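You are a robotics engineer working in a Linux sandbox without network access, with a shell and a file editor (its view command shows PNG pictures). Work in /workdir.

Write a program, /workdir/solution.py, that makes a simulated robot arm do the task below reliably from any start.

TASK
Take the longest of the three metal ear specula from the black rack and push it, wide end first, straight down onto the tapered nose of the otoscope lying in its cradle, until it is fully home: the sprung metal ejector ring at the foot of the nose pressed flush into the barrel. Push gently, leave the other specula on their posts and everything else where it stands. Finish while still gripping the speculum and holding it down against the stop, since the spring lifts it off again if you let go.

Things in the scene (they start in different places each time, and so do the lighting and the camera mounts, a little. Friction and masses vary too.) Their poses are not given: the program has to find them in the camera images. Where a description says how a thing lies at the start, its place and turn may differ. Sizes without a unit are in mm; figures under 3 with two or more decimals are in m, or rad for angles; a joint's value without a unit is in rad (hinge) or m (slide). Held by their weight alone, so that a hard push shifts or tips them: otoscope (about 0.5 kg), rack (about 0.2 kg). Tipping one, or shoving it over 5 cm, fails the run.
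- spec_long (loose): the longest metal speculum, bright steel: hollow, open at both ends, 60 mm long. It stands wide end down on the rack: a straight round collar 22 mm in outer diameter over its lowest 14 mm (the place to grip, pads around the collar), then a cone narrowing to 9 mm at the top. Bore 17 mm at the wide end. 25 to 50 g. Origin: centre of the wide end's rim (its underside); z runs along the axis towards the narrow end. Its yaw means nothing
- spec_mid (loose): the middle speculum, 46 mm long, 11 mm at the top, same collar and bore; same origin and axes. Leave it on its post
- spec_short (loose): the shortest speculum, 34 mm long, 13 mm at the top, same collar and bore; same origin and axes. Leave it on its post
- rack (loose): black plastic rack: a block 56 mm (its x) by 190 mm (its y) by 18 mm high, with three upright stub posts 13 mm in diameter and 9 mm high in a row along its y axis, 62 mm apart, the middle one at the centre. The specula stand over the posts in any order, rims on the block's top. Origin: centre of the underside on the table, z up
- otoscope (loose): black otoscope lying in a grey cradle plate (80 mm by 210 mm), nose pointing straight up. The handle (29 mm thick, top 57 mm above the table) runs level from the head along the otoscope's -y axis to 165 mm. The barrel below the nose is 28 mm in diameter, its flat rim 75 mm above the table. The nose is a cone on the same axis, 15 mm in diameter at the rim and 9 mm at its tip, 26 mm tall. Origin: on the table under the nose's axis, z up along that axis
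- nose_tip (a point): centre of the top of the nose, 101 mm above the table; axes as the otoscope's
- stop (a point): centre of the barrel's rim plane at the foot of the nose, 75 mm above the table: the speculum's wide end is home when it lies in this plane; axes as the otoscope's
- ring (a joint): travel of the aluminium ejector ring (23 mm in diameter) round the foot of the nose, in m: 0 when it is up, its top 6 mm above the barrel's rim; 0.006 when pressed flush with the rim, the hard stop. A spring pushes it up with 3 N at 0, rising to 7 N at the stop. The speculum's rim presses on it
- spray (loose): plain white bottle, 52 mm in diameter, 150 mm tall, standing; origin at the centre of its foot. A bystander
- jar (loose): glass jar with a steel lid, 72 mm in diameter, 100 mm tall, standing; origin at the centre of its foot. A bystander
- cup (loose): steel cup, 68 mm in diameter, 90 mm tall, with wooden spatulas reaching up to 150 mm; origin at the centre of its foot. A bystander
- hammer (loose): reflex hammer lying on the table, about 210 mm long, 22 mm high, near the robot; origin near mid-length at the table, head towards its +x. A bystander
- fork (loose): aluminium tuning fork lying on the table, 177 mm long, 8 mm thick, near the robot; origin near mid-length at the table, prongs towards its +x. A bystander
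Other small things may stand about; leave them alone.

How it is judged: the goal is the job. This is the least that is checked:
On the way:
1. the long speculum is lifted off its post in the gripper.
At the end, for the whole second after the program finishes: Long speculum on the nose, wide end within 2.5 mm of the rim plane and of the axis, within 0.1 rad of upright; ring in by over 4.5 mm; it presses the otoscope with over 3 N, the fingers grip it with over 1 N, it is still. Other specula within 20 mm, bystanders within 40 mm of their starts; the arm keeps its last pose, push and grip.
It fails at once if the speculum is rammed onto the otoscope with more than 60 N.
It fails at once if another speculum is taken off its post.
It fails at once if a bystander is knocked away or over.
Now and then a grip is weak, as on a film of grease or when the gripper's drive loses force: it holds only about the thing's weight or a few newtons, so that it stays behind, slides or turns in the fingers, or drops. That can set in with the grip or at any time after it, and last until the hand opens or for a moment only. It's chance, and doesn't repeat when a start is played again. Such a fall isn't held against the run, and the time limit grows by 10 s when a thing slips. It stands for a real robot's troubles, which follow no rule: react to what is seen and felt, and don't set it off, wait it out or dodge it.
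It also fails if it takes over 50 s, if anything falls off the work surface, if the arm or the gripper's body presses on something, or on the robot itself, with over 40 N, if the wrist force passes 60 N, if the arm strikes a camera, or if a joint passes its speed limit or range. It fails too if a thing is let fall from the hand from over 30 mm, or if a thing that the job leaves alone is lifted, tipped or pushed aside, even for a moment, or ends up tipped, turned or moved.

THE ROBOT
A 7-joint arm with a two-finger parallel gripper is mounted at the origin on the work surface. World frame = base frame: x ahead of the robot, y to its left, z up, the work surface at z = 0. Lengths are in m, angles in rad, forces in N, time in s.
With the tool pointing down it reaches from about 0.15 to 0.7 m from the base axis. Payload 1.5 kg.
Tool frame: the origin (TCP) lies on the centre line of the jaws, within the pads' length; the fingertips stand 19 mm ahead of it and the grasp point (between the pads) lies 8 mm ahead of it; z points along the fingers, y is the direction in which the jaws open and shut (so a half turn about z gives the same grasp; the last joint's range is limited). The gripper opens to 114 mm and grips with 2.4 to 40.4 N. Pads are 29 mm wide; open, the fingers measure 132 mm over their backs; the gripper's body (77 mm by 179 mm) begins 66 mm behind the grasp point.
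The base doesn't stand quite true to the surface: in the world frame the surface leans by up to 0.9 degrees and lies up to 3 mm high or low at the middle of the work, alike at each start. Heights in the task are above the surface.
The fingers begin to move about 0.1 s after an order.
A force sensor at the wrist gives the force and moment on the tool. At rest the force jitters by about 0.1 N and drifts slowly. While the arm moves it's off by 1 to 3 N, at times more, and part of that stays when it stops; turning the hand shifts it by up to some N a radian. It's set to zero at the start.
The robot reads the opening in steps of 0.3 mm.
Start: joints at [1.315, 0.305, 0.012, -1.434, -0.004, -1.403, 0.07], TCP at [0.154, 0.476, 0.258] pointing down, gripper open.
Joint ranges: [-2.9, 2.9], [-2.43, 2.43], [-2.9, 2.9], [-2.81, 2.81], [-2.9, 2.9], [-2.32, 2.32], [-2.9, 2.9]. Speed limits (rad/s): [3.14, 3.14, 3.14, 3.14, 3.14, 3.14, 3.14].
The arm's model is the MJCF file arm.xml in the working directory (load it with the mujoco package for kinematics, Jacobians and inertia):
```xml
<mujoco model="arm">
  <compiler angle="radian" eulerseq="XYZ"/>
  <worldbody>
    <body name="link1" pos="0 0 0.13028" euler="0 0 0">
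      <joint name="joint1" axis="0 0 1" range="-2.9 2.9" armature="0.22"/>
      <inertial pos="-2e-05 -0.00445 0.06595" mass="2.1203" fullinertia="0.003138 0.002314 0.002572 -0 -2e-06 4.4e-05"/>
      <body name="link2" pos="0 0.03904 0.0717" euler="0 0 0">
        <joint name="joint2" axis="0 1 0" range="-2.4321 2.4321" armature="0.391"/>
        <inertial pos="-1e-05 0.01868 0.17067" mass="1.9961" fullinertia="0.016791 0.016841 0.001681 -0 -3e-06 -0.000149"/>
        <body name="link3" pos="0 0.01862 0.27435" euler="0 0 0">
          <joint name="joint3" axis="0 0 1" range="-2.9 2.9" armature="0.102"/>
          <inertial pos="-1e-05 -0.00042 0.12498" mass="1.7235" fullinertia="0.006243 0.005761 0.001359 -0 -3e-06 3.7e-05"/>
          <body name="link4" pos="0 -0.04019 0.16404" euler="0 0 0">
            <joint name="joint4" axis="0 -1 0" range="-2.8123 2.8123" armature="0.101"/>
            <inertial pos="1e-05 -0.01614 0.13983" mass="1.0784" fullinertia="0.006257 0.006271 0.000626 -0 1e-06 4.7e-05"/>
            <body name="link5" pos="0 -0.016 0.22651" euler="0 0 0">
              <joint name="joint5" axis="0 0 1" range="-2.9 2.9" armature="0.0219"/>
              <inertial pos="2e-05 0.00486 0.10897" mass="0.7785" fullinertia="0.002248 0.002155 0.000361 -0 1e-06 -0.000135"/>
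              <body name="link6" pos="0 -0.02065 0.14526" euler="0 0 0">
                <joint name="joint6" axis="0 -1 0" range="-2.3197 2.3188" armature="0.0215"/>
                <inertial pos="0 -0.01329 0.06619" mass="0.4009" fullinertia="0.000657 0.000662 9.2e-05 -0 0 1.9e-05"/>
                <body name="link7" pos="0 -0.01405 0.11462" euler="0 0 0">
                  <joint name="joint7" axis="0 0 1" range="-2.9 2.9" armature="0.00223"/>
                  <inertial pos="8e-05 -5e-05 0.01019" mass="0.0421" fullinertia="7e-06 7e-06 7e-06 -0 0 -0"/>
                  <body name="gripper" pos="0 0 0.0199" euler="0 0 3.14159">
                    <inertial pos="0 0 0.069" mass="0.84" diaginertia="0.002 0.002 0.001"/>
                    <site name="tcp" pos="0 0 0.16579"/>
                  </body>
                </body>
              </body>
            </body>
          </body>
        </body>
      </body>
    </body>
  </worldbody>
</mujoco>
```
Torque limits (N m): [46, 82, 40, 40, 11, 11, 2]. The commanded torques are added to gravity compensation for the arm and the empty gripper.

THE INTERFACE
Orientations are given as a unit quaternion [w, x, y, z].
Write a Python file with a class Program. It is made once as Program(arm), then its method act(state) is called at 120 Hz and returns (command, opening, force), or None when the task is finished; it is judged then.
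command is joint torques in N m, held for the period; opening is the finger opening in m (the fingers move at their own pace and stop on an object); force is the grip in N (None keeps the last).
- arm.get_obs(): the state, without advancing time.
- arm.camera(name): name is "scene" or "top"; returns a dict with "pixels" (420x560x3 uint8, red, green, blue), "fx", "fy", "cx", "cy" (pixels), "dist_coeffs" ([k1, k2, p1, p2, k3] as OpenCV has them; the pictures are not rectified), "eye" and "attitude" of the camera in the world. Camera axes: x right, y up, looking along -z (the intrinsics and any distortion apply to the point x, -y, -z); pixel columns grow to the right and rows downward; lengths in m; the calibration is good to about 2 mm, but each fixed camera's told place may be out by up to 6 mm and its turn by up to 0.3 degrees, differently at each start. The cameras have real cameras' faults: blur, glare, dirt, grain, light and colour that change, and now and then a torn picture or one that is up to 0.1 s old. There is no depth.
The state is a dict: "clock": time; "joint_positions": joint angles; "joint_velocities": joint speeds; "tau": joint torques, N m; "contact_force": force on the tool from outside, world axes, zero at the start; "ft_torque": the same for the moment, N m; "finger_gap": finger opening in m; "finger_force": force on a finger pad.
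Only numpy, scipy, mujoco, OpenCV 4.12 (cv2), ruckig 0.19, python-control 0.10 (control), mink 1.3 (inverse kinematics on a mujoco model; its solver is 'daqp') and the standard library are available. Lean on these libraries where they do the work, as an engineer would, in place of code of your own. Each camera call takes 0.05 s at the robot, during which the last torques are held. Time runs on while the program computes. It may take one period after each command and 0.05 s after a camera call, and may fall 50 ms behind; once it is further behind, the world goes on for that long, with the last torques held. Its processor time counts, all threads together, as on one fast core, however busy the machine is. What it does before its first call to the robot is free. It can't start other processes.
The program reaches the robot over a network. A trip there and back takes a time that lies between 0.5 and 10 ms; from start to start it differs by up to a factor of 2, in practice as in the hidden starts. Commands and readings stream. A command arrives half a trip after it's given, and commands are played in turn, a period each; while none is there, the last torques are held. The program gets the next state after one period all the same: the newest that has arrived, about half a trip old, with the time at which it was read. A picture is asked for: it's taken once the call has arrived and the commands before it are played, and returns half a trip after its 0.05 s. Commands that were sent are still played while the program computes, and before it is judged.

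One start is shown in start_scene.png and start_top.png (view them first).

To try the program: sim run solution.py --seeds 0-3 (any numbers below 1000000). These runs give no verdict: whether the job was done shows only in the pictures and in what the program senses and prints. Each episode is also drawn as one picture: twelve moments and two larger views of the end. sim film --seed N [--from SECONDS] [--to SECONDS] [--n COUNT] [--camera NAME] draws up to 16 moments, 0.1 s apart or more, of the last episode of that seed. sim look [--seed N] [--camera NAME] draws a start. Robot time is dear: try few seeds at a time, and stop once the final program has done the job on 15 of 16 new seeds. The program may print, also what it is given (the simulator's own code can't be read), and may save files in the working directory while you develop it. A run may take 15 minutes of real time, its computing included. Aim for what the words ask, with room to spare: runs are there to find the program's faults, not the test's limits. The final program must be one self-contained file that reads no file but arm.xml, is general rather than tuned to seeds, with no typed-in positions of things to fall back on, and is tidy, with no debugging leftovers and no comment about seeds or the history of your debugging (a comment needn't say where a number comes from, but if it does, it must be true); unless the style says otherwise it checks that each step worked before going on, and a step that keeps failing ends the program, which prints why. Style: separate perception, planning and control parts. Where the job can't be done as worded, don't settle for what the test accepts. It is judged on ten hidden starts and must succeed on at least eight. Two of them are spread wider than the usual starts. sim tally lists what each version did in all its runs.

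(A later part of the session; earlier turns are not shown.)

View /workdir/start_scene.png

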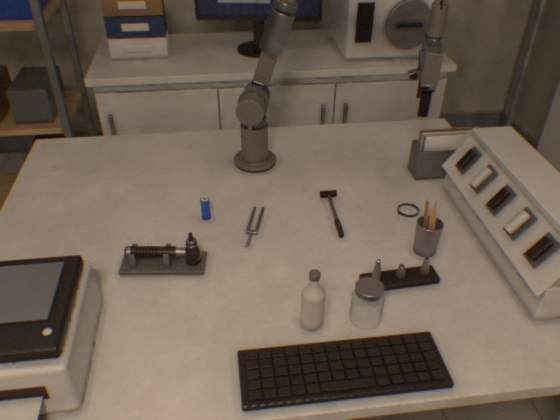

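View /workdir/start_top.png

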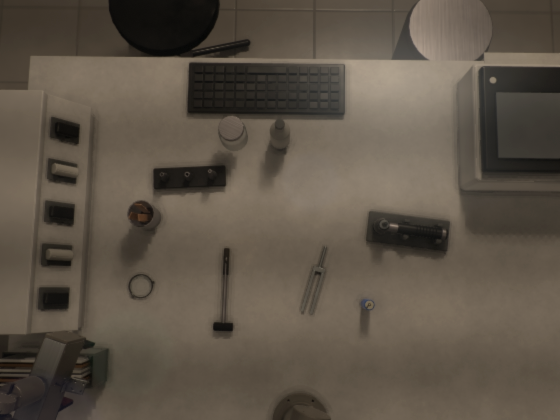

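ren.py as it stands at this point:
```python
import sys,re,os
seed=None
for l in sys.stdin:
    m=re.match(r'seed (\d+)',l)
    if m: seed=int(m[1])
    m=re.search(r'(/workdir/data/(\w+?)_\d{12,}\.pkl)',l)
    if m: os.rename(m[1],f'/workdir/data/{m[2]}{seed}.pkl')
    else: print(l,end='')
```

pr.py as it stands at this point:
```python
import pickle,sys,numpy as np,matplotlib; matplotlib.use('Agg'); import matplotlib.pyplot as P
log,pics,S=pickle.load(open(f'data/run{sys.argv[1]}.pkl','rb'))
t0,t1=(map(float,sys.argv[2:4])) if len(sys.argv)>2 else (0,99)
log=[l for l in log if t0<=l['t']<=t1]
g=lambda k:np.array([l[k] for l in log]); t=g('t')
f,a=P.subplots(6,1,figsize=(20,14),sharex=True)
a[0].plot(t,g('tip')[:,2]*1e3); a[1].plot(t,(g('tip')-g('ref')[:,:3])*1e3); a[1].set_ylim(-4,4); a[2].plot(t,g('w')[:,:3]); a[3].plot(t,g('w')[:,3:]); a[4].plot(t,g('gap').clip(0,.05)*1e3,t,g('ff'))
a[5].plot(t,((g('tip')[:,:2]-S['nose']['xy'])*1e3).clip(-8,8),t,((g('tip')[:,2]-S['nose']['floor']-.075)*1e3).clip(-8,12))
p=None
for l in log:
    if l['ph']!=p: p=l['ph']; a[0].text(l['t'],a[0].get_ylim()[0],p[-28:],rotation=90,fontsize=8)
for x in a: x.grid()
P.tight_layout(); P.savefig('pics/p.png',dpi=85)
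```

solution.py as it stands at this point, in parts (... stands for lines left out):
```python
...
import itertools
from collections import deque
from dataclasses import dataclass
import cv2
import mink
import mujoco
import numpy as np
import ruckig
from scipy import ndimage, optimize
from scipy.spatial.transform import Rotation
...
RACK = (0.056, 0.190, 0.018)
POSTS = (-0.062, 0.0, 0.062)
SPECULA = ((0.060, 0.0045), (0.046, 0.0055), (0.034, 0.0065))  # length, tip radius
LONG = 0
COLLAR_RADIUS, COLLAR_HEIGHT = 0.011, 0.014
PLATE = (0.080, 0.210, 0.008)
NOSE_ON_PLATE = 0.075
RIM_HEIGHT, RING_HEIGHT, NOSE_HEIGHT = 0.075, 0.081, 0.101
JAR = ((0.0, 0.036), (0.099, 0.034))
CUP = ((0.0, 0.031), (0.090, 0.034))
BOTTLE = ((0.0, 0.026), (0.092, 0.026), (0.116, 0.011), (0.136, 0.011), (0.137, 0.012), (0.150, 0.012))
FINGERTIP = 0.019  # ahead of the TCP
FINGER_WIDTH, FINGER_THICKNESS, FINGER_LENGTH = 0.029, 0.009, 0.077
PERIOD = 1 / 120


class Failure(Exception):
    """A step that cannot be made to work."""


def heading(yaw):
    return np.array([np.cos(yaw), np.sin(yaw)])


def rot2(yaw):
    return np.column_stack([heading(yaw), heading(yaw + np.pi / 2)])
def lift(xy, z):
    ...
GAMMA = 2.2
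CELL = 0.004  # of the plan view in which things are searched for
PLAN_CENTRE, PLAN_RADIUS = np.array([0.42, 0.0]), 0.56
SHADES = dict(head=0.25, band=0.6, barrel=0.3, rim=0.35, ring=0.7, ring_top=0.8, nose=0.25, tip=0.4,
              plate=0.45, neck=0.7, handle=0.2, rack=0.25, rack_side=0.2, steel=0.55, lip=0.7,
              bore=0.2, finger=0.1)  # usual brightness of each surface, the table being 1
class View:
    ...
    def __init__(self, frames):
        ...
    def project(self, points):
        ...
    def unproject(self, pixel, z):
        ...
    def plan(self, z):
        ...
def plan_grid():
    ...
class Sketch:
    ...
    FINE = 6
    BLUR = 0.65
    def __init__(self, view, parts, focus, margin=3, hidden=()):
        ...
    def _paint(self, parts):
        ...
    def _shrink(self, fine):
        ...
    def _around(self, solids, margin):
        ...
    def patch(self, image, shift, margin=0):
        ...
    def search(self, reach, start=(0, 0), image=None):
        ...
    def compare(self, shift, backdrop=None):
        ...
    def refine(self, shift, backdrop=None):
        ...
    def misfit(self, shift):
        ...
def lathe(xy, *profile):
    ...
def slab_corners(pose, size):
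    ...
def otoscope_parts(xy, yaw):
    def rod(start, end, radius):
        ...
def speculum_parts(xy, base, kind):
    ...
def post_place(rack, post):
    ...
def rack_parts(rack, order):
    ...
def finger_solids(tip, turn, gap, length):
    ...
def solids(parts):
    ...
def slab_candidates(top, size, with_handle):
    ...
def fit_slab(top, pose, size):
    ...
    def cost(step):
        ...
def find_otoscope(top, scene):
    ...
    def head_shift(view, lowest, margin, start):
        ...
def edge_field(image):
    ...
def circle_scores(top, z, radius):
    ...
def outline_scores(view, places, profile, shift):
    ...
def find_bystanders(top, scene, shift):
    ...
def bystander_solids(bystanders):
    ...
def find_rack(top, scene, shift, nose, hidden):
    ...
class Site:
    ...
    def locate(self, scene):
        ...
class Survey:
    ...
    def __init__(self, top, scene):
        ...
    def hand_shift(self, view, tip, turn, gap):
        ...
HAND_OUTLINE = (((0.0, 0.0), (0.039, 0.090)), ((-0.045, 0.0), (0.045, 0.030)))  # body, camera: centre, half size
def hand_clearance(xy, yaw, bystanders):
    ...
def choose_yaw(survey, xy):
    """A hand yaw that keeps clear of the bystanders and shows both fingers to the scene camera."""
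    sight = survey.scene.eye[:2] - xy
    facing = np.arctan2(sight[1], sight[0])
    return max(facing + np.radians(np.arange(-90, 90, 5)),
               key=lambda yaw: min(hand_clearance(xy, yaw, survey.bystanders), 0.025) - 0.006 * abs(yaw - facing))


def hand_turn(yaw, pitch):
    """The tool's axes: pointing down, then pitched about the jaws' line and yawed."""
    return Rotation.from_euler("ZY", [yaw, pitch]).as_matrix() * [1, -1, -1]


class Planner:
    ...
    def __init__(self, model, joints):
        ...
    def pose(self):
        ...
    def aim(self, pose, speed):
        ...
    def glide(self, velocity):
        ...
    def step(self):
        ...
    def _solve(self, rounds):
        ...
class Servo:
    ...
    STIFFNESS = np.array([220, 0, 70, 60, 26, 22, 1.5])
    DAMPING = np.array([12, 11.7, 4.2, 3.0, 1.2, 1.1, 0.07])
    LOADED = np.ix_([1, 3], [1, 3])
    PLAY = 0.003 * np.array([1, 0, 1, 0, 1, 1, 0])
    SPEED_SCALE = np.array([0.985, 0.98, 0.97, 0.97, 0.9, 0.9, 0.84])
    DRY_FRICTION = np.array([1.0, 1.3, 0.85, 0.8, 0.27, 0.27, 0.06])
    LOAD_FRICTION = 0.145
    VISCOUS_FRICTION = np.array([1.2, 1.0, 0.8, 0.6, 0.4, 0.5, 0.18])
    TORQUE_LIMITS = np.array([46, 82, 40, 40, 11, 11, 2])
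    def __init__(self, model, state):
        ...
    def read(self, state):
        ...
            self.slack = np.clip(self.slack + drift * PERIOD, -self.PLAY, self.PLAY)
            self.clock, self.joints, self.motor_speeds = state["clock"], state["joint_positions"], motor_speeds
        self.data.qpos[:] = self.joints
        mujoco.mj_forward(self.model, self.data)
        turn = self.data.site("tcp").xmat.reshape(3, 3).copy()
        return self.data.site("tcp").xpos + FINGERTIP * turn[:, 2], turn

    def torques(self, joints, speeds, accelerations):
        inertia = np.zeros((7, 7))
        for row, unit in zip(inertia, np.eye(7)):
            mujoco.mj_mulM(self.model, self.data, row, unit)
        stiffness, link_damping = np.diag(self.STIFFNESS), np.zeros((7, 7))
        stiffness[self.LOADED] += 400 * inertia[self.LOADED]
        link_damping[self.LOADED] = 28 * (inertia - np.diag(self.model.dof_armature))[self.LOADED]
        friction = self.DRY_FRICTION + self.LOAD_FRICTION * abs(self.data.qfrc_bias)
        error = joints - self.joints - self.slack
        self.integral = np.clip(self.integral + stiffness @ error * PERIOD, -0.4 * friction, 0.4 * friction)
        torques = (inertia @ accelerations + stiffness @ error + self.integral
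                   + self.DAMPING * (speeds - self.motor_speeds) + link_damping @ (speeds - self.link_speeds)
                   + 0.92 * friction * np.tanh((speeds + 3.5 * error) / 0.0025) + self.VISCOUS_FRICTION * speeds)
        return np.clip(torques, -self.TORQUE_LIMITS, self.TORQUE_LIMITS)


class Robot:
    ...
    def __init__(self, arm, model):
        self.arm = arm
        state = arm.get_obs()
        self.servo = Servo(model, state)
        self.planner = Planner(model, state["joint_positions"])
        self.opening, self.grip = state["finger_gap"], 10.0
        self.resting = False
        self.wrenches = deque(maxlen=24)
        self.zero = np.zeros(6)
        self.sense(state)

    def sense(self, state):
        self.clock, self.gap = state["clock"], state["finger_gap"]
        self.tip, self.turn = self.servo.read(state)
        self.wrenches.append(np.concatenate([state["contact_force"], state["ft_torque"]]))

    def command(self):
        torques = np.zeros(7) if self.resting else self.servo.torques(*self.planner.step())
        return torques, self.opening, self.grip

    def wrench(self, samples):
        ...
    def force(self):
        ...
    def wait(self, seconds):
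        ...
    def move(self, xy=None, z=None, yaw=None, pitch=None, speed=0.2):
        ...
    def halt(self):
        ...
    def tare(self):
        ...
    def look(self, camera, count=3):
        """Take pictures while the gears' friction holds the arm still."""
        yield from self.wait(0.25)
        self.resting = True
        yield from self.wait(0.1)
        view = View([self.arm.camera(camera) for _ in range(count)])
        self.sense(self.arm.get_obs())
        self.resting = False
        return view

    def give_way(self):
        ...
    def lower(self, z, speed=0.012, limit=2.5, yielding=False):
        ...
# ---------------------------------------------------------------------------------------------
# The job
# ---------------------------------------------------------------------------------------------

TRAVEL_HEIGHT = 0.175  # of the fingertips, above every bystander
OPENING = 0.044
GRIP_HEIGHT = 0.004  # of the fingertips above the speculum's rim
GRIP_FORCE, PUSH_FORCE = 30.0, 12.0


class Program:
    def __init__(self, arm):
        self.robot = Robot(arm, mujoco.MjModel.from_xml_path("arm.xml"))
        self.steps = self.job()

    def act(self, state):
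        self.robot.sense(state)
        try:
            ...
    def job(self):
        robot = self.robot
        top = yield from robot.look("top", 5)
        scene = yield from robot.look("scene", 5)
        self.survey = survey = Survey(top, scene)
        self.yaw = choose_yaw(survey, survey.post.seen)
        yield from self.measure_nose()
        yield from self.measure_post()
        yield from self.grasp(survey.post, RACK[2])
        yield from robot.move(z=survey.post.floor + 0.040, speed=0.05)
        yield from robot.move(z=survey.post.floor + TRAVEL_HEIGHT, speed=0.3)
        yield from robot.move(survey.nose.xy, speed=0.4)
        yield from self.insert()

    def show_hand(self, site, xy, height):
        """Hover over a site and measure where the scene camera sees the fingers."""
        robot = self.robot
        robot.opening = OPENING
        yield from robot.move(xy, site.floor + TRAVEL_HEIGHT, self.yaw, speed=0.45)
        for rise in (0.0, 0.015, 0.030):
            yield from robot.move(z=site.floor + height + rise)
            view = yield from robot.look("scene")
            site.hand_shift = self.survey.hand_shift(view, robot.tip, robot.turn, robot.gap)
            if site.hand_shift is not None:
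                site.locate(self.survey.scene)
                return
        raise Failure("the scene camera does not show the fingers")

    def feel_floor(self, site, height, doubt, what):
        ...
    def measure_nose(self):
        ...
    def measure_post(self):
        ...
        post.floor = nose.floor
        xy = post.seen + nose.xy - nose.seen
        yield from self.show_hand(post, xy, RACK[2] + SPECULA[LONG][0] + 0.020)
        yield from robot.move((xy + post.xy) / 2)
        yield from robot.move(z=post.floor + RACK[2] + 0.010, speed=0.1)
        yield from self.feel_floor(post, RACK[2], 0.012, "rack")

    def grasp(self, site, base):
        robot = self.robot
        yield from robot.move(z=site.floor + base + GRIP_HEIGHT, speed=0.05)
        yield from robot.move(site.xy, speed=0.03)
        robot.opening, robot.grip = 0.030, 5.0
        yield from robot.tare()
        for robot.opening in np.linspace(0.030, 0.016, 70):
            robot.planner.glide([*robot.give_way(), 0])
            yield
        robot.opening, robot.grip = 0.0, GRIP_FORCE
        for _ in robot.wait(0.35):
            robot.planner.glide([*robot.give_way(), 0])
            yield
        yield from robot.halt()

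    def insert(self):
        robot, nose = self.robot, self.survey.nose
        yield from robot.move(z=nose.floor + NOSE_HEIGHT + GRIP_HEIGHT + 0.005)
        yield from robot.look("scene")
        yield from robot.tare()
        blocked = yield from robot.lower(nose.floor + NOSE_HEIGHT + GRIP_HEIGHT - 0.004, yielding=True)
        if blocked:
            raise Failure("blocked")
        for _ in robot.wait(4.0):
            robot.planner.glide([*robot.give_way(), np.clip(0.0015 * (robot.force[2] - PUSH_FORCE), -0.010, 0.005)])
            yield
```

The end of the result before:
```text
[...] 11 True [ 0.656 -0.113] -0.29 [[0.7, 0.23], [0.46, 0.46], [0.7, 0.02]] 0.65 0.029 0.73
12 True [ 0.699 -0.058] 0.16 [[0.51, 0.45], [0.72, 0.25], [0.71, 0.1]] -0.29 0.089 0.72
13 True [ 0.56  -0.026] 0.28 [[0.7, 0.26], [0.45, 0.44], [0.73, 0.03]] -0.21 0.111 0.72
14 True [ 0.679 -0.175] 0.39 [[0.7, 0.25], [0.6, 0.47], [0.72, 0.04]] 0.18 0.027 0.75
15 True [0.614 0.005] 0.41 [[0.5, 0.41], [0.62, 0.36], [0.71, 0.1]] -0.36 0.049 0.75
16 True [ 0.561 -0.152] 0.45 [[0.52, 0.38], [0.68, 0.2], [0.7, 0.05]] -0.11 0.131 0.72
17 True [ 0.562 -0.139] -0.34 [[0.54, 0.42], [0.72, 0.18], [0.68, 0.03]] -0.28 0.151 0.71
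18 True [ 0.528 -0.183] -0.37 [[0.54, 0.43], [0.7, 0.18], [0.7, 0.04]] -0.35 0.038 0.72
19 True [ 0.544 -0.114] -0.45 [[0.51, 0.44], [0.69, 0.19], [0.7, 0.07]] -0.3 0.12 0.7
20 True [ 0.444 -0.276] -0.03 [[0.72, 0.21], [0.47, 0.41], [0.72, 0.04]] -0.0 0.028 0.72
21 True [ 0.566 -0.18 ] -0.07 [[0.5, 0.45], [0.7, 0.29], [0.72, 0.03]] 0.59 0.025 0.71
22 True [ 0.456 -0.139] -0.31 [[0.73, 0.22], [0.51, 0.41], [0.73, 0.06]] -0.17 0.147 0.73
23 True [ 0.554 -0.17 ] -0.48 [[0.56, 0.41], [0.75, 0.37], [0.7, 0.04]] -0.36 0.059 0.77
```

```bash
cd /workdir; sim run dev.py --seeds 0-2 | python ren.py; python pr.py 0
```

View /workdir/pics/p.png

```text
seed 0: ran (25.56 s, 0.95 s of it while the program computed)
  peaks (forces smoothed over 0.04 s; joint_speed as a share of its limit): {'wrist_N': 19.31, 'joint_speed': 0.41}
  printed:
    nose seen [ 0.492 -0.071] d [-0.6 -2. ] floor -0.5 shift [ 0.03 -4.13]
    post seen [0.449 0.214] d [ 0.3 -4. ] floor 0.0 shift [ 0.66 -4.13]
    yaw -0.31 clear 0.124 end [ 1.9 -0.7  3.6] F [-0.   0.2 12. ] gap 21.3
seed 1: ran (25.17 s, 0.96 s of it while the program computed)
  peaks (forces smoothed over 0.04 s; joint_speed as a share of its limit): {'wrist_N': 18.23, 'joint_speed': 0.44}
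  printed:
    nose seen [ 0.552 -0.089] d [  8.  -10.7] floor -1.3 shift [0.33 1.44]
    post seen [0.609 0.081] d [ 9.1 -9.7] floor -2.0 shift [0.19 1.03]
    yaw 0.1 clear 0.027 end [0.5 0.3 3.5] F [-0.6  0.8 11.9] gap 21.3
seed 2: ran (24.9 s, 0.95 s of it while the program computed)
  peaks (forces smoothed over 0.04 s; joint_speed as a share of its limit): {'wrist_N': 19.19, 'joint_speed': 0.44}
  printed:
    nose seen [ 0.462 -0.102] d [-4.1 -1.8] floor -0.2 shift [1.88 0.01]
    post seen [0.519 0.069] d [-3.8 -1.8] floor -0.7 shift [ 1.92 -0.34]
    yaw -0.19 clear 0.122 end [ 0.6 -0.2  3.7] F [-0.6 -0.5 12.4] gap 21.3
seed 0 drawn, picture: /workdir/pics/film_32_0.png
seed 1 drawn, picture: /workdir/pics/film_32_1.png
seed 2 drawn, picture: /workdir/pics/film_32_2.png
3 run
```

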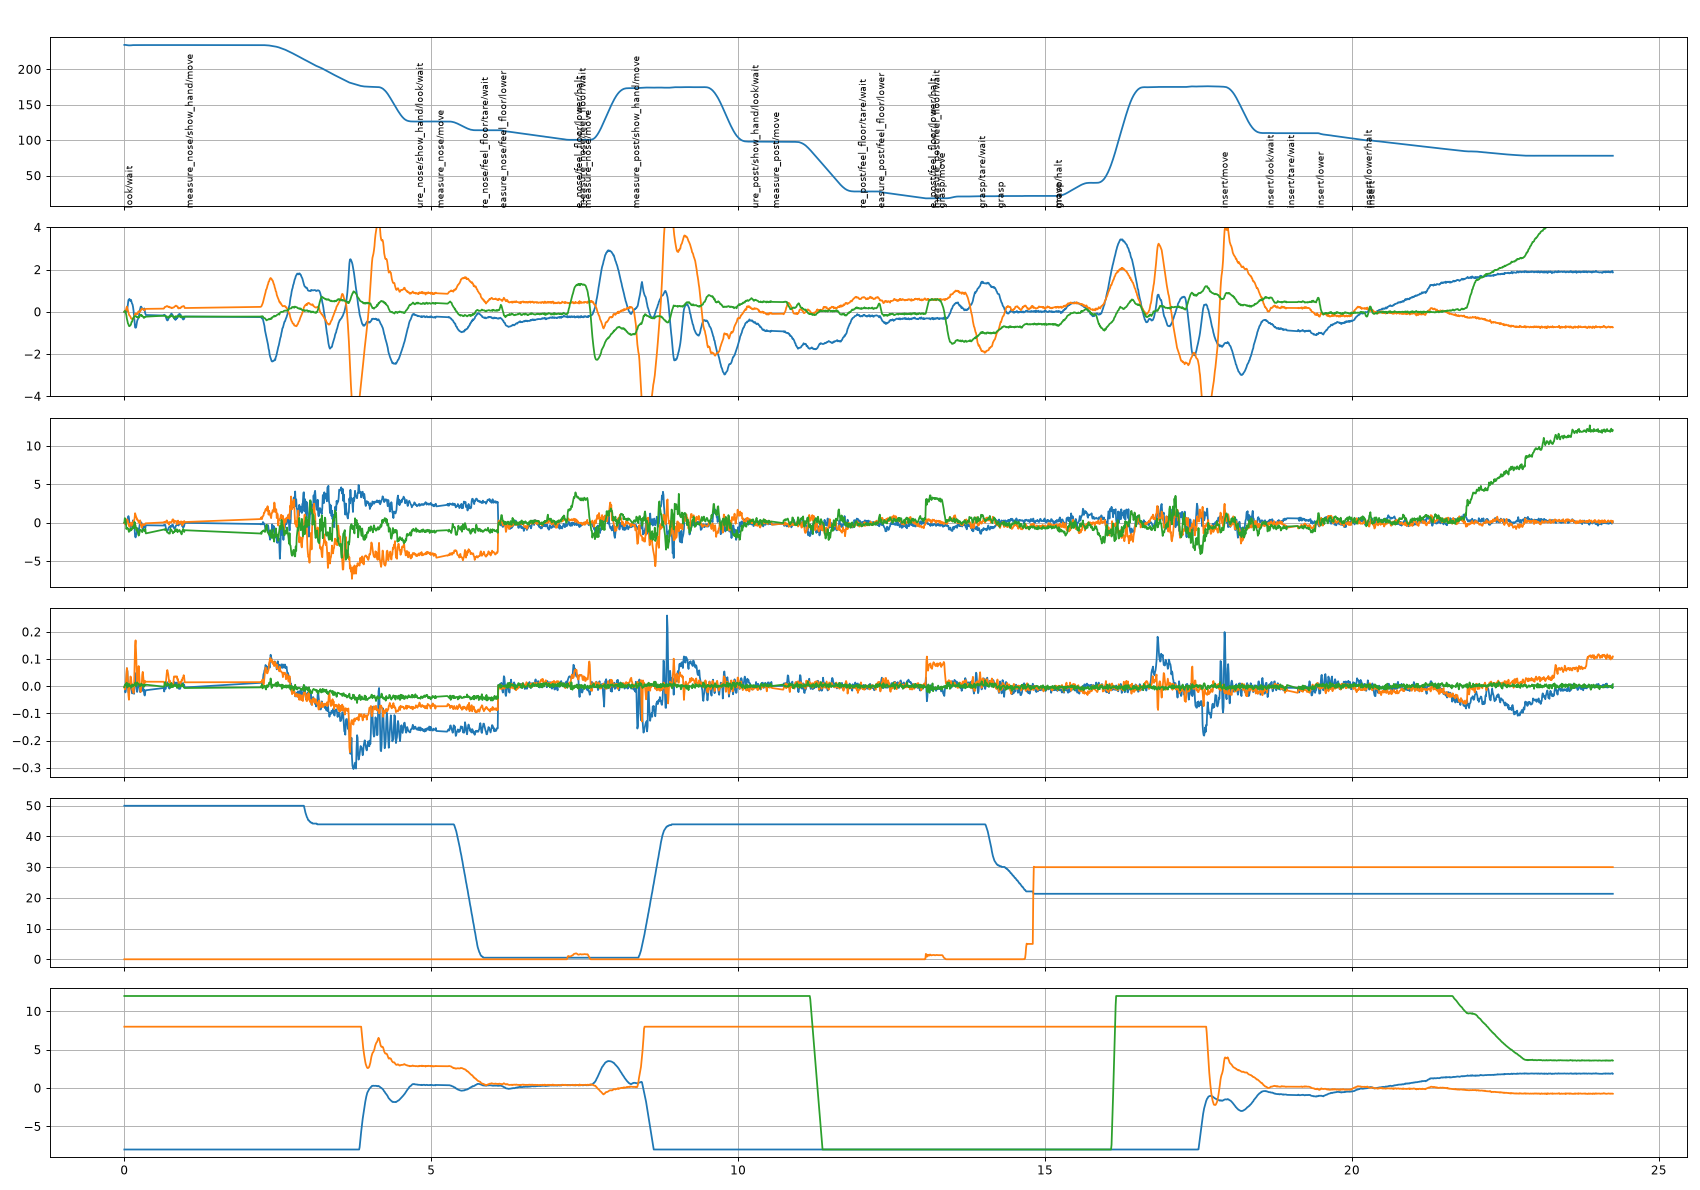

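View /workdir/pics/film_32_1.png

```bash
cd /workdir; python - <<'E'
s=open('solution.py').read()
s=s.replace('''    def torques(self, joints''','''    def holding_torques(self, force):
        """The torques that just balance a force on the tool."""
        jacobian = np.zeros((3, 7))
        mujoco.mj_jacSite(self.model, self.data, jacobian, None, self.data.site("tcp").id)
        return -jacobian.T @ force

    def torques(self, joints''')
s=s.replace("self.resting = False","self.load = None").replace("self.resting = True","self.load = np.zeros(3)")
s=s.replace("np.zeros(7) if self.resting else self.servo.torques(*self.planner.step())","self.servo.torques(*self.planner.step()) if self.load is None else self.servo.holding_torques(self.load)")
s+='''        robot.load = np.array([0, 0, PUSH_FORCE])
        yield from robot.wait(0.5)
'''
open('solution.py','w').write(s)
E
sim run dev.py --seeds 3-10 | python ren.py | grep -v 'drawn\|printed'
```

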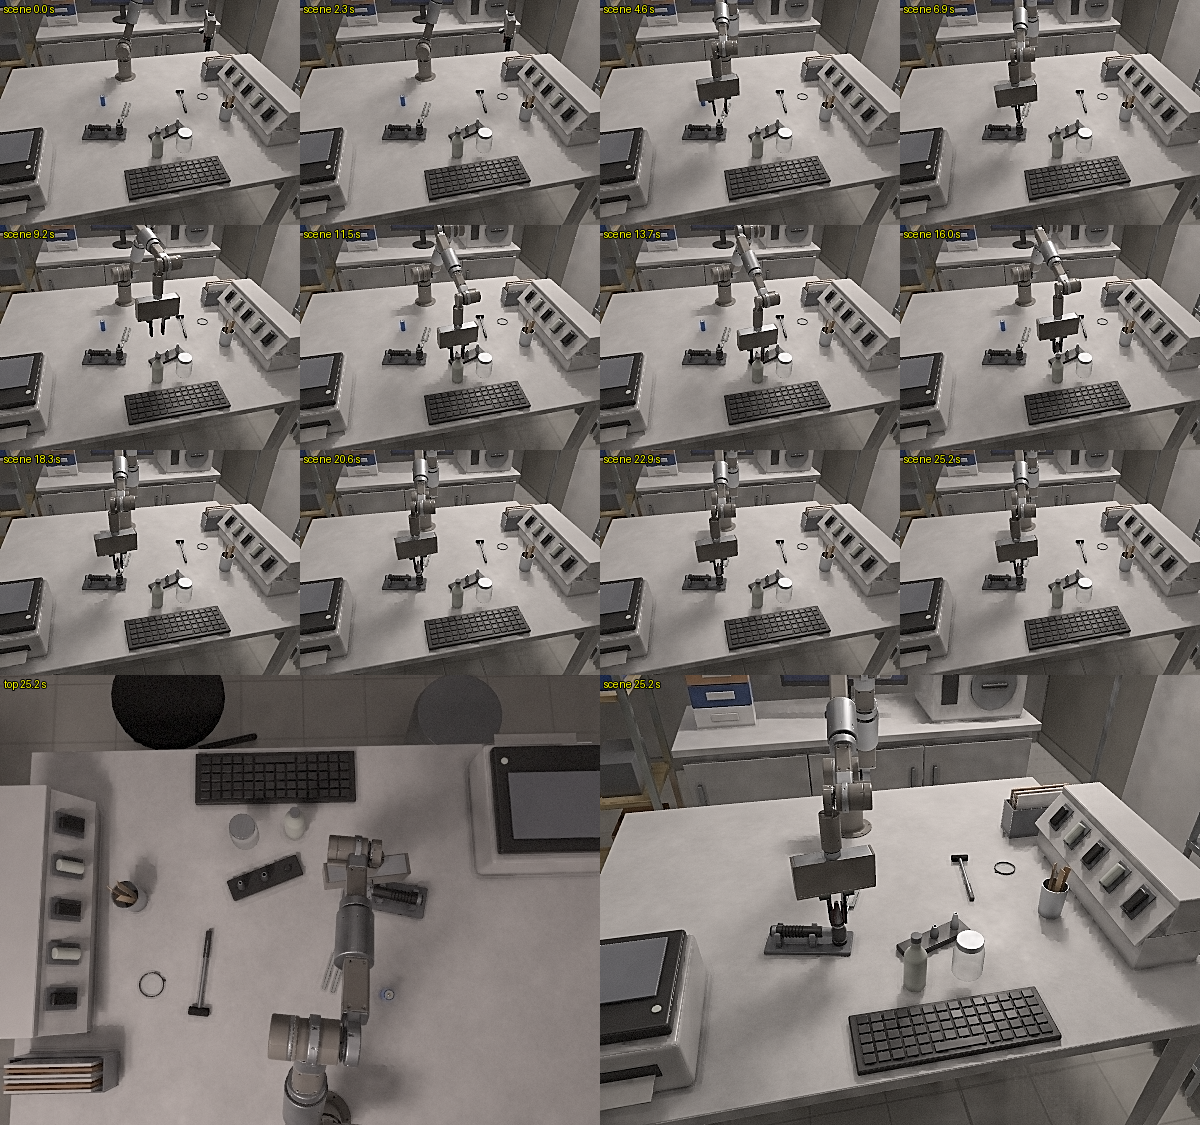

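```text
seed 3: ran (25.6 s, 0.98 s of it while the program computed)
  peaks (forces smoothed over 0.04 s; joint_speed as a share of its limit): {'wrist_N': 13.65, 'joint_speed': 0.44}
    nose seen [ 0.615 -0.073] d [0.4 4. ] floor -2.1 shift [-0.33  0.6 ]
    post seen [0.624 0.056] d [3.1 2.6] floor -2.0 shift [-0.2   0.61]
    yaw -0.21 clear 0.036 end [ 0.6 -0.2  4. ] F [-0.8  0.5 12. ] gap 21.3
seed 4: ran (25.87 s, 0.92 s of it while the program computed)
  peaks (forces smoothed over 0.04 s; joint_speed as a share of its limit): {'wrist_N': 13.68, 'joint_speed': 0.44}
    nose seen [ 0.569 -0.178] d [ 8.6 -0.4] floor -1.4 shift [-0.73 -2.89]
    post seen [ 0.606 -0.008] d [9.7 1.6] floor -1.9 shift [-0.42 -3.04]
    yaw -0.11 clear 0.046 end [ 1.8 -0.4  3.5] F [-0.3  0.4 12.1] gap 21.1
seed 5: ran (25.93 s, 0.92 s of it while the program computed)
  peaks (forces smoothed over 0.04 s; joint_speed as a share of its limit): {'wrist_N': 13.59, 'joint_speed': 0.44}
    nose seen [ 0.647 -0.105] d [ 4.6 -0.4] floor -2.5 shift [-1.62 -0.82]
    post seen [0.561 0.133] d [ 5.6 -0.8] floor -1.4 shift [-1.24 -0.89]
    yaw -0.28 clear 0.04 end [ 1.9 -0.5  3.6] F [-0.1 -0.  12. ] gap 21.3
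seed 6: ran (26.86 s, 0.91 s of it while the program computed)
  peaks (forces smoothed over 0.04 s; joint_speed as a share of its limit): {'wrist_N': 13.52, 'joint_speed': 0.43}
    nose seen [ 0.626 -0.183] d [3.5 2.2] floor -2.0 shift [-0.61  0.55]
    post seen [0.469 0.204] d [7.  1.9] floor -0.4 shift [-0.27  0.06]
    yaw -0.31 clear 0.135 end [ 1.6 -1.1  4.3] F [-0.5 -0.2 12.4] gap 20.6
seed 7: ran (26.32 s, 0.88 s of it while the program computed)
  peaks (forces smoothed over 0.04 s; joint_speed as a share of its limit): {'wrist_N': 13.78, 'joint_speed': 0.38}
    nose seen [ 0.525 -0.059] d [4.  1.2] floor -0.9 shift [ 0.91 -2.67]
    post seen [0.565 0.267] d [3.2 1.4] floor -1.6 shift [ 1.26 -2.11]
    yaw -0.41 clear 0.041 end [-0.   0.1  3.4] F [-0.9  0.2 12.3] gap 21.1
seed 8: ran (26.17 s, 0.97 s of it while the program computed)
  peaks (forces smoothed over 0.04 s; joint_speed as a share of its limit): {'wrist_N': 13.64, 'joint_speed': 0.42}
    nose seen [ 0.558 -0.114] d [4.2 2.1] floor -1.3 shift [-0.06  2.31]
    post seen [0.502 0.162] d [2.6 1. ] floor -0.7 shift [0.38 3.05]
    yaw -0.27 clear 0.114 end [0.  0.  3.6] F [-0.6 -0.2 12.2] gap 21.3
seed 9: ran (25.47 s, 0.94 s of it while the program computed)
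  peaks (forces smoothed over 0.04 s; joint_speed as a share of its limit): {'wrist_N': 13.7, 'joint_speed': 0.44}
    nose seen [ 0.637 -0.12 ] d [-2.3 -2.4] floor -2.1 shift [ 1.34 -1.26]
    post seen [0.61 0.02] d [-1.7 -3. ] floor -1.7 shift [ 1.16 -1.29]
    yaw 0.28 clear 0.025 end [1.  0.3 3.4] F [-0.6  0.1 12. ] gap 20.8
seed 10: ran (25.66 s, 0.91 s of it while the program computed)
  peaks (forces smoothed over 0.04 s; joint_speed as a share of its limit): {'wrist_N': 13.86, 'joint_speed': 0.39}
    nose seen [ 0.442 -0.027] d [ 2.9 -0.6] floor 0.0 shift [2.1  0.34]
    post seen [0.545 0.156] d [ 5.4 -0.8] floor -1.2 shift [2.41 0.36]
    yaw -0.28 clear 0.074 end [ 1.6 -0.1  3.4] F [-0.2  0.1 12.4] gap 21.3
8 run
```

```bash
cd /workdir; cat > pq.py <<'E'
from solution import *
import pickle,sys,matplotlib; matplotlib.use('Agg'); import matplotlib.pyplot as P
m=mujoco.MjModel.from_xml_path('arm.xml')
seeds=sys.argv[1:]
f,a=P.subplots(4,len(seeds),figsize=(22,13))
for c,s in enumerate(seeds):
    log,pics,S=pickle.load(open(f'data/run{s}.pkl','rb')); log=log[-800:]
    pl=Planner(m,log[0]['q']); E=[]
    for l in log: pl.input.current_position=list(l['ref']); E.append(pl._solve(3)-l['q'])
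    g=lambda k:np.array([l[k] for l in log]); t=g('t')
    a[0,c].plot(t,np.array(E)[:,:6]*1e3,label=list('123456')); a[0,c].legend(); a[0,c].set_ylim(-8,8)
    a[1,c].plot(t,(g('tip')-g('ref')[:,:3])*1e3); a[1,c].set_ylim(-4,4); a[2,c].plot(t,g('w')[:,:3]); a[3,c].plot(t,g('w')[:,3:])
for x in a.flat: x.grid()
P.tight_layout(); P.savefig('pics/p.png',dpi=85)
E
python pq.py 4 5 6 8
```

View /workdir/pics/p.png

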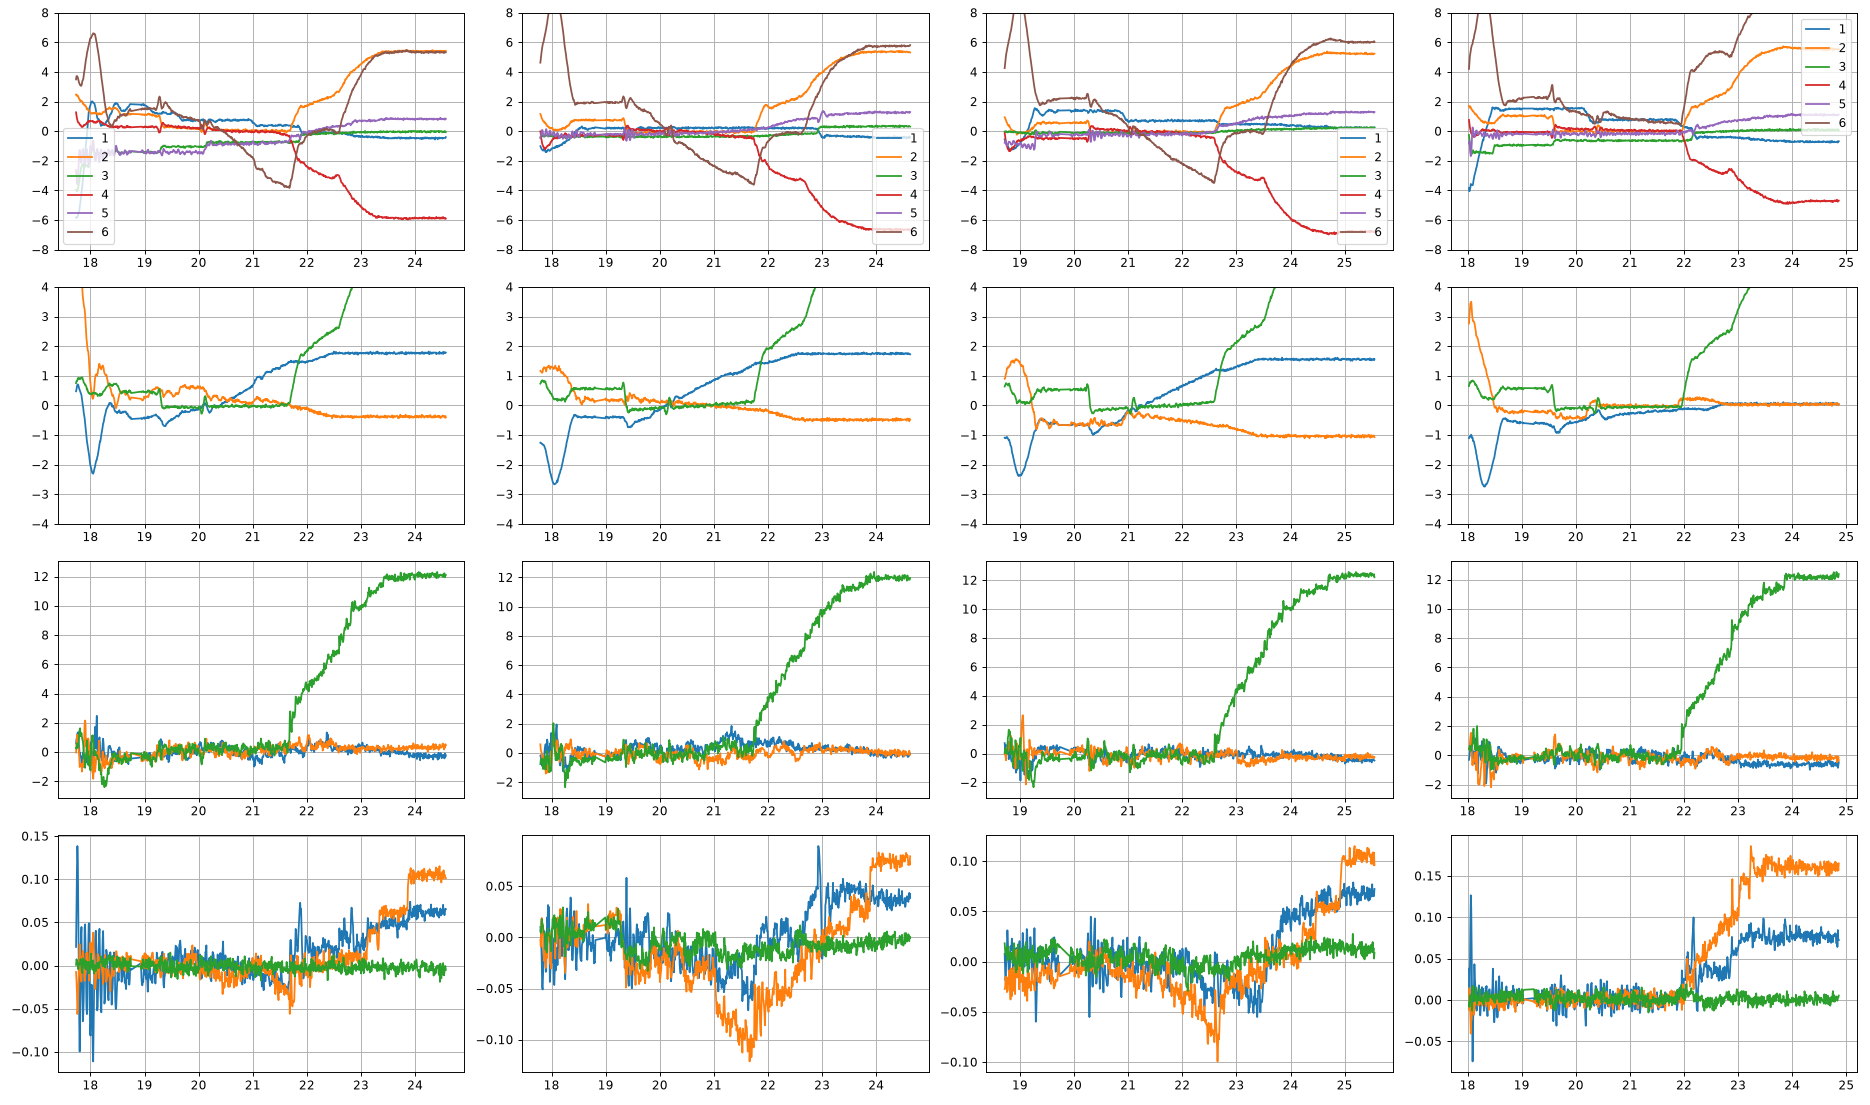

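```bash
cd /workdir; python - <<'E'
s=open('solution.py').read()
s=s.replace('''def heading(yaw):''','''class Slip(Exception):
    """The speculum is not, or no longer, where the grip put it."""


def heading(yaw):''',1)
s=s.replace('''self.clock, self.gap = state["clock"], state["finger_gap"]''','''self.gap, self.squeeze = state["finger_gap"], state["finger_force"]''')
s=s.replace('''GRIP_FORCE, PUSH_FORCE = 30.0, 12.0
''','''GRIP_FORCE, PUSH_FORCE = 30.0, 12.0
AIM_BIAS = np.array([0.0017, 0.0])  # mean offset of the seated speculum from where vision puts the nose
SEARCH = 0.0035 * np.array([(0, 0), (1, 0), (-1, 0), (0, 1), (0, -1), (2, 0), (-2, 0), (1, 1), (1, -1), (-1, 1), (-1, -1)])
GRIP_TRIES = 5
''')
i=s.index("        yield from self.grasp(survey.post, RACK[2])"); j=s.index("    def show_hand")
s=s[:i]+'''        site, base = survey.post, RACK[2]
        for _ in range(GRIP_TRIES):
            try:
                yield from self.grasp(site, base)
                if site is not survey.nose:
                    yield from self.watch_grip(self.raise_from(site, base))
                    yield from self.carry()
                yield from self.watch_grip(self.press())
                print("The long speculum is home and held against the stop.")
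                return
            except Slip as slip:
                print(f"Gripping again: {slip}.")
                site, base = yield from self.recover(site, base)
        raise Failure("the grip keeps failing")

'''+s[j:]
s=s[:s.index("    def grasp(self")]+'''    def grasp(self, site, base):
        """Close the fingers on the collar of the speculum that stands `base` above the table."""
        robot = self.robot
        yield from robot.move(z=site.floor + base + GRIP_HEIGHT, speed=0.05)
        yield from robot.move(site.xy, speed=0.03)
        robot.opening, robot.grip = 0.030, 5.0
        yield from robot.tare()
        for robot.opening in np.linspace(0.030, 0.016, 70):
            robot.planner.glide([*robot.give_way(), 0])
            yield
        robot.opening, robot.grip = 0.0, GRIP_FORCE
        for _ in robot.wait(0.35):
            robot.planner.glide([*robot.give_way(), 0])
            yield
        yield from robot.halt()
        self.hold, self.held_gap = robot.tip[2] - site.floor - base, robot.gap
        if abs(robot.gap - 2 * COLLAR_RADIUS) > 0.0025:
            raise Slip("the collar is not between the pads")

    def watch_grip(self, steps):
        """Run a move, but break off if the fingers close further: the collar has slid out of them."""
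        for _ in steps:
            if self.robot.gap < self.held_gap - 0.0012:
                raise Slip("the speculum slid down in the fingers")
            yield

    def raise_from(self, site, base):
        yield from self.robot.move(z=site.floor + base + GRIP_HEIGHT + 0.022, speed=0.05)

    def carry(self):
        yield from self.watch_grip(self.fly())
        yield from self.watch_grip(self.thread())

    def fly(self):
        robot, nose = self.robot, self.survey.nose
        yield from robot.move(z=nose.floor + TRAVEL_HEIGHT + self.hold - GRIP_HEIGHT, speed=0.3)
        yield from robot.move(nose.xy + AIM_BIAS, speed=0.4)

    def thread(self):
        """Get the speculum's mouth over the nose's tip, trying nearby places if its rim lands on the tip."""
        robot, nose = self.robot, self.survey.nose
        level = nose.floor + NOSE_HEIGHT + self.hold
        for offset in SEARCH:
            yield from robot.move(z=level + 0.005)
            yield from robot.move(nose.xy + AIM_BIAS + offset, speed=0.03)
            yield from robot.tare()
            yield from robot.lower(level - 0.008, yielding=True)
            if robot.tip[2] < level - 0.005:
                return
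            print("The rim met the nose's tip; trying beside it.")
        raise Failure("the speculum does not go over the nose")

    def press(self):
        """Push the speculum down to the stop, and check by the hand's height that it is there."""
        robot, nose = self.robot, self.survey.nose
        stop = nose.floor + RIM_HEIGHT

        def check_slide():
            if robot.tip[2] < stop + min(self.hold, GRIP_HEIGHT) - 0.002:
                raise Slip("the speculum slid up in the fingers")

        for _ in robot.wait(6.0):
            robot.planner.glide([*robot.give_way(), np.clip(0.002 * (robot.force[2] - PUSH_FORCE - 1), -0.010, 0.005)])
            yield
            check_slide()
            if robot.wrench(20)[2] > PUSH_FORCE - 0.5:
                break
        yield from robot.halt()
        robot.load = np.array([0, 0, PUSH_FORCE])
        height = robot.tip[2]
        yield from robot.wait(0.5)
        check_slide()
        if robot.tip[2] > stop + min(self.hold, GRIP_HEIGHT + 0.001) + 0.0008:
            raise Slip("the speculum stopped short of the stop")
        if robot.wrench(20)[2] < PUSH_FORCE - 3 or abs(robot.tip[2] - height) > 0.0004:
            raise Slip("the push does not hold")

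    def recover(self, site, base):
        """Get the speculum standing free again; returns the site and the height it stands at."""
        robot, nose = self.robot, self.survey.nose
        robot.load = None
        yield from robot.halt()
        while True:
            yield from robot.wait(0.25)
            if robot.gap < 2 * SPECULA[LONG][1] - 0.001:
                return (yield from self.retrieve())
            if robot.gap < self.held_gap - 0.0012:
                self.hold, self.held_gap = cone_height(robot.gap), robot.gap
            rim = robot.tip[2] - self.hold
            if np.linalg.norm(robot.tip[:2] - nose.xy) < 0.012 and rim < nose.floor + NOSE_HEIGHT - 0.004:
                yield from self.set_down(nose, RING_HEIGHT)
                return nose, RING_HEIGHT
            if np.linalg.norm(robot.tip[:2] - site.xy) < 0.006 and rim < site.floor + base + 0.030:
                yield from self.set_down(site, base)
                return site, base
            try:
                yield from self.carry()
            except Slip:
                yield from robot.halt()

    def set_down(self, site, base):
        """Rest the speculum on what is under it, with no load on the ring's spring, and let go."""
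        robot = self.robot
        level = site.floor + base + self.hold
        if robot.tip[2] > level + 0.001:
            yield from robot.lower(level, yielding=True)
        yield from robot.move(z=max(level, robot.tip[2]) + 0.001, speed=0.02)
        robot.opening = OPENING
        yield from robot.wait(0.5)

    def retrieve(self):
        robot = self.robot
        robot.opening = OPENING
        yield from robot.move(z=0.23, speed=0.2)
        yield from robot.move((0.15, 0.40), speed=0.45)
        yield from robot.look("top", 5)
        yield from robot.look("scene", 5)
        raise Failure("dropped")
'''
s=s.replace('''def hand_turn(yaw''','''def cone_height(width):
    """How far above the long speculum's rim its cone has this width."""
    length, tip = SPECULA[LONG]
    return np.interp(width, [2 * tip, 2 * COLLAR_RADIUS], [length, COLLAR_HEIGHT])


def hand_turn(yaw''')
open('solution.py','w').write(s)
E
cat > r.sh <<'E'
sim run ${2:-dev.py} --seeds $1 | python ren.py | grep -v 'drawn\|printed\|seen \[' | sed 's/(forces smoothed.*limit)//'
E
bash r.sh 11-22
```

```text
seed 11: ran (25.42 s, 0.93 s of it while the program computed)
  peaks : {'wrist_N': 13.67, 'joint_speed': 0.44}
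    The long speculum is home and held against the stop.
    yaw 0.65 clear 0.028 end [1.6 0.1 4.5] F [-1.1  0.5 12.3] gap 20.6
seed 12: ran (24.33 s, 0.9 s of it while the program computed)
  peaks : {'wrist_N': 13.41, 'joint_speed': 0.5}
    The long speculum is home and held against the stop.
    yaw -0.29 clear 0.089 end [ 1.5 -1.1  3.7] F [-0.6  0.5 12.3] gap 20.8
seed 13: ran (23.45 s, 0.93 s of it while the program computed)
  peaks : {'wrist_N': 13.77, 'joint_speed': 0.4}
    The long speculum is home and held against the stop.
    yaw -0.21 clear 0.111 end [1.4 0.1 3.5] F [-0.4  0.4 12. ] gap 21.1
seed 14: ran (25.37 s, 0.96 s of it while the program computed)
  peaks : {'wrist_N': 13.42, 'joint_speed': 0.52}
    The long speculum is home and held against the stop.
    yaw 0.09 clear 0.028 end [ 1.2 -0.5  4.2] F [-0.5  0.2 11.9] gap 20.8
seed 15: ran (24.37 s, 0.97 s of it while the program computed)
  peaks : {'wrist_N': 13.53, 'joint_speed': 0.35}
    The long speculum is home and held against the stop.
    yaw -0.36 clear 0.049 end [2.  0.1 4.3] F [-0.7 -0.1 12. ] gap 20.8
seed 16: ran (23.82 s, 0.88 s of it while the program computed)
  peaks : {'wrist_N': 13.65, 'joint_speed': 0.44}
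    The long speculum is home and held against the stop.
    yaw -0.11 clear 0.131 end [1.4 0.  3.4] F [-1.   0.5 11.6] gap 21.1
seed 17: ran (24.42 s, 0.81 s of it while the program computed)
  peaks : {'wrist_N': 13.71, 'joint_speed': 0.43}
    The long speculum is home and held against the stop.
    yaw -0.28 clear 0.141 end [ 1.5 -0.1  3.6] F [-0.7  0.2 12.3] gap 20.8
seed 18: ran (25.12 s, 0.89 s of it while the program computed)
  peaks : {'wrist_N': 13.65, 'joint_speed': 0.43}
    The long speculum is home and held against the stop.
    yaw -0.35 clear 0.038 end [ 1.3 -0.3  3.7] F [-1.2  0.8 12.3] gap 21.3
seed 19: ran (24.6 s, 0.89 s of it while the program computed)
  peaks : {'wrist_N': 13.67, 'joint_speed': 0.42}
    The long speculum is home and held against the stop.
    yaw -0.3 clear 0.12 end [1.5 0.  4.1] F [-0.4  0.  12.2] gap 21.1
seed 20: ran (25.35 s, 0.88 s of it while the program computed)
  peaks : {'wrist_N': 13.88, 'joint_speed': 0.49}
    The long speculum is home and held against the stop.
    yaw -0.44 clear 0.025 end [ 1.6 -0.5  3.6] F [-0.6  0.1 11.8] gap 21.1
seed 21: ran (25.1 s, 0.89 s of it while the program computed)
  peaks : {'wrist_N': 13.73, 'joint_speed': 0.45}
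    The long speculum is home and held against the stop.
    yaw 0.77 clear 0.028 end [1.6 0.2 3.5] F [-1.   0.5 11.8] gap 21.1
seed 22: ran (23.97 s, 0.93 s of it while the program computed)
  peaks : {'wrist_N': 13.75, 'joint_speed': 0.46}
    The long speculum is home and held against the stop.
    yaw -0.17 clear 0.147 end [-3.2 -0.3  3.6] F [-1.4  0.3 12.1] gap 20.8
12 run
```

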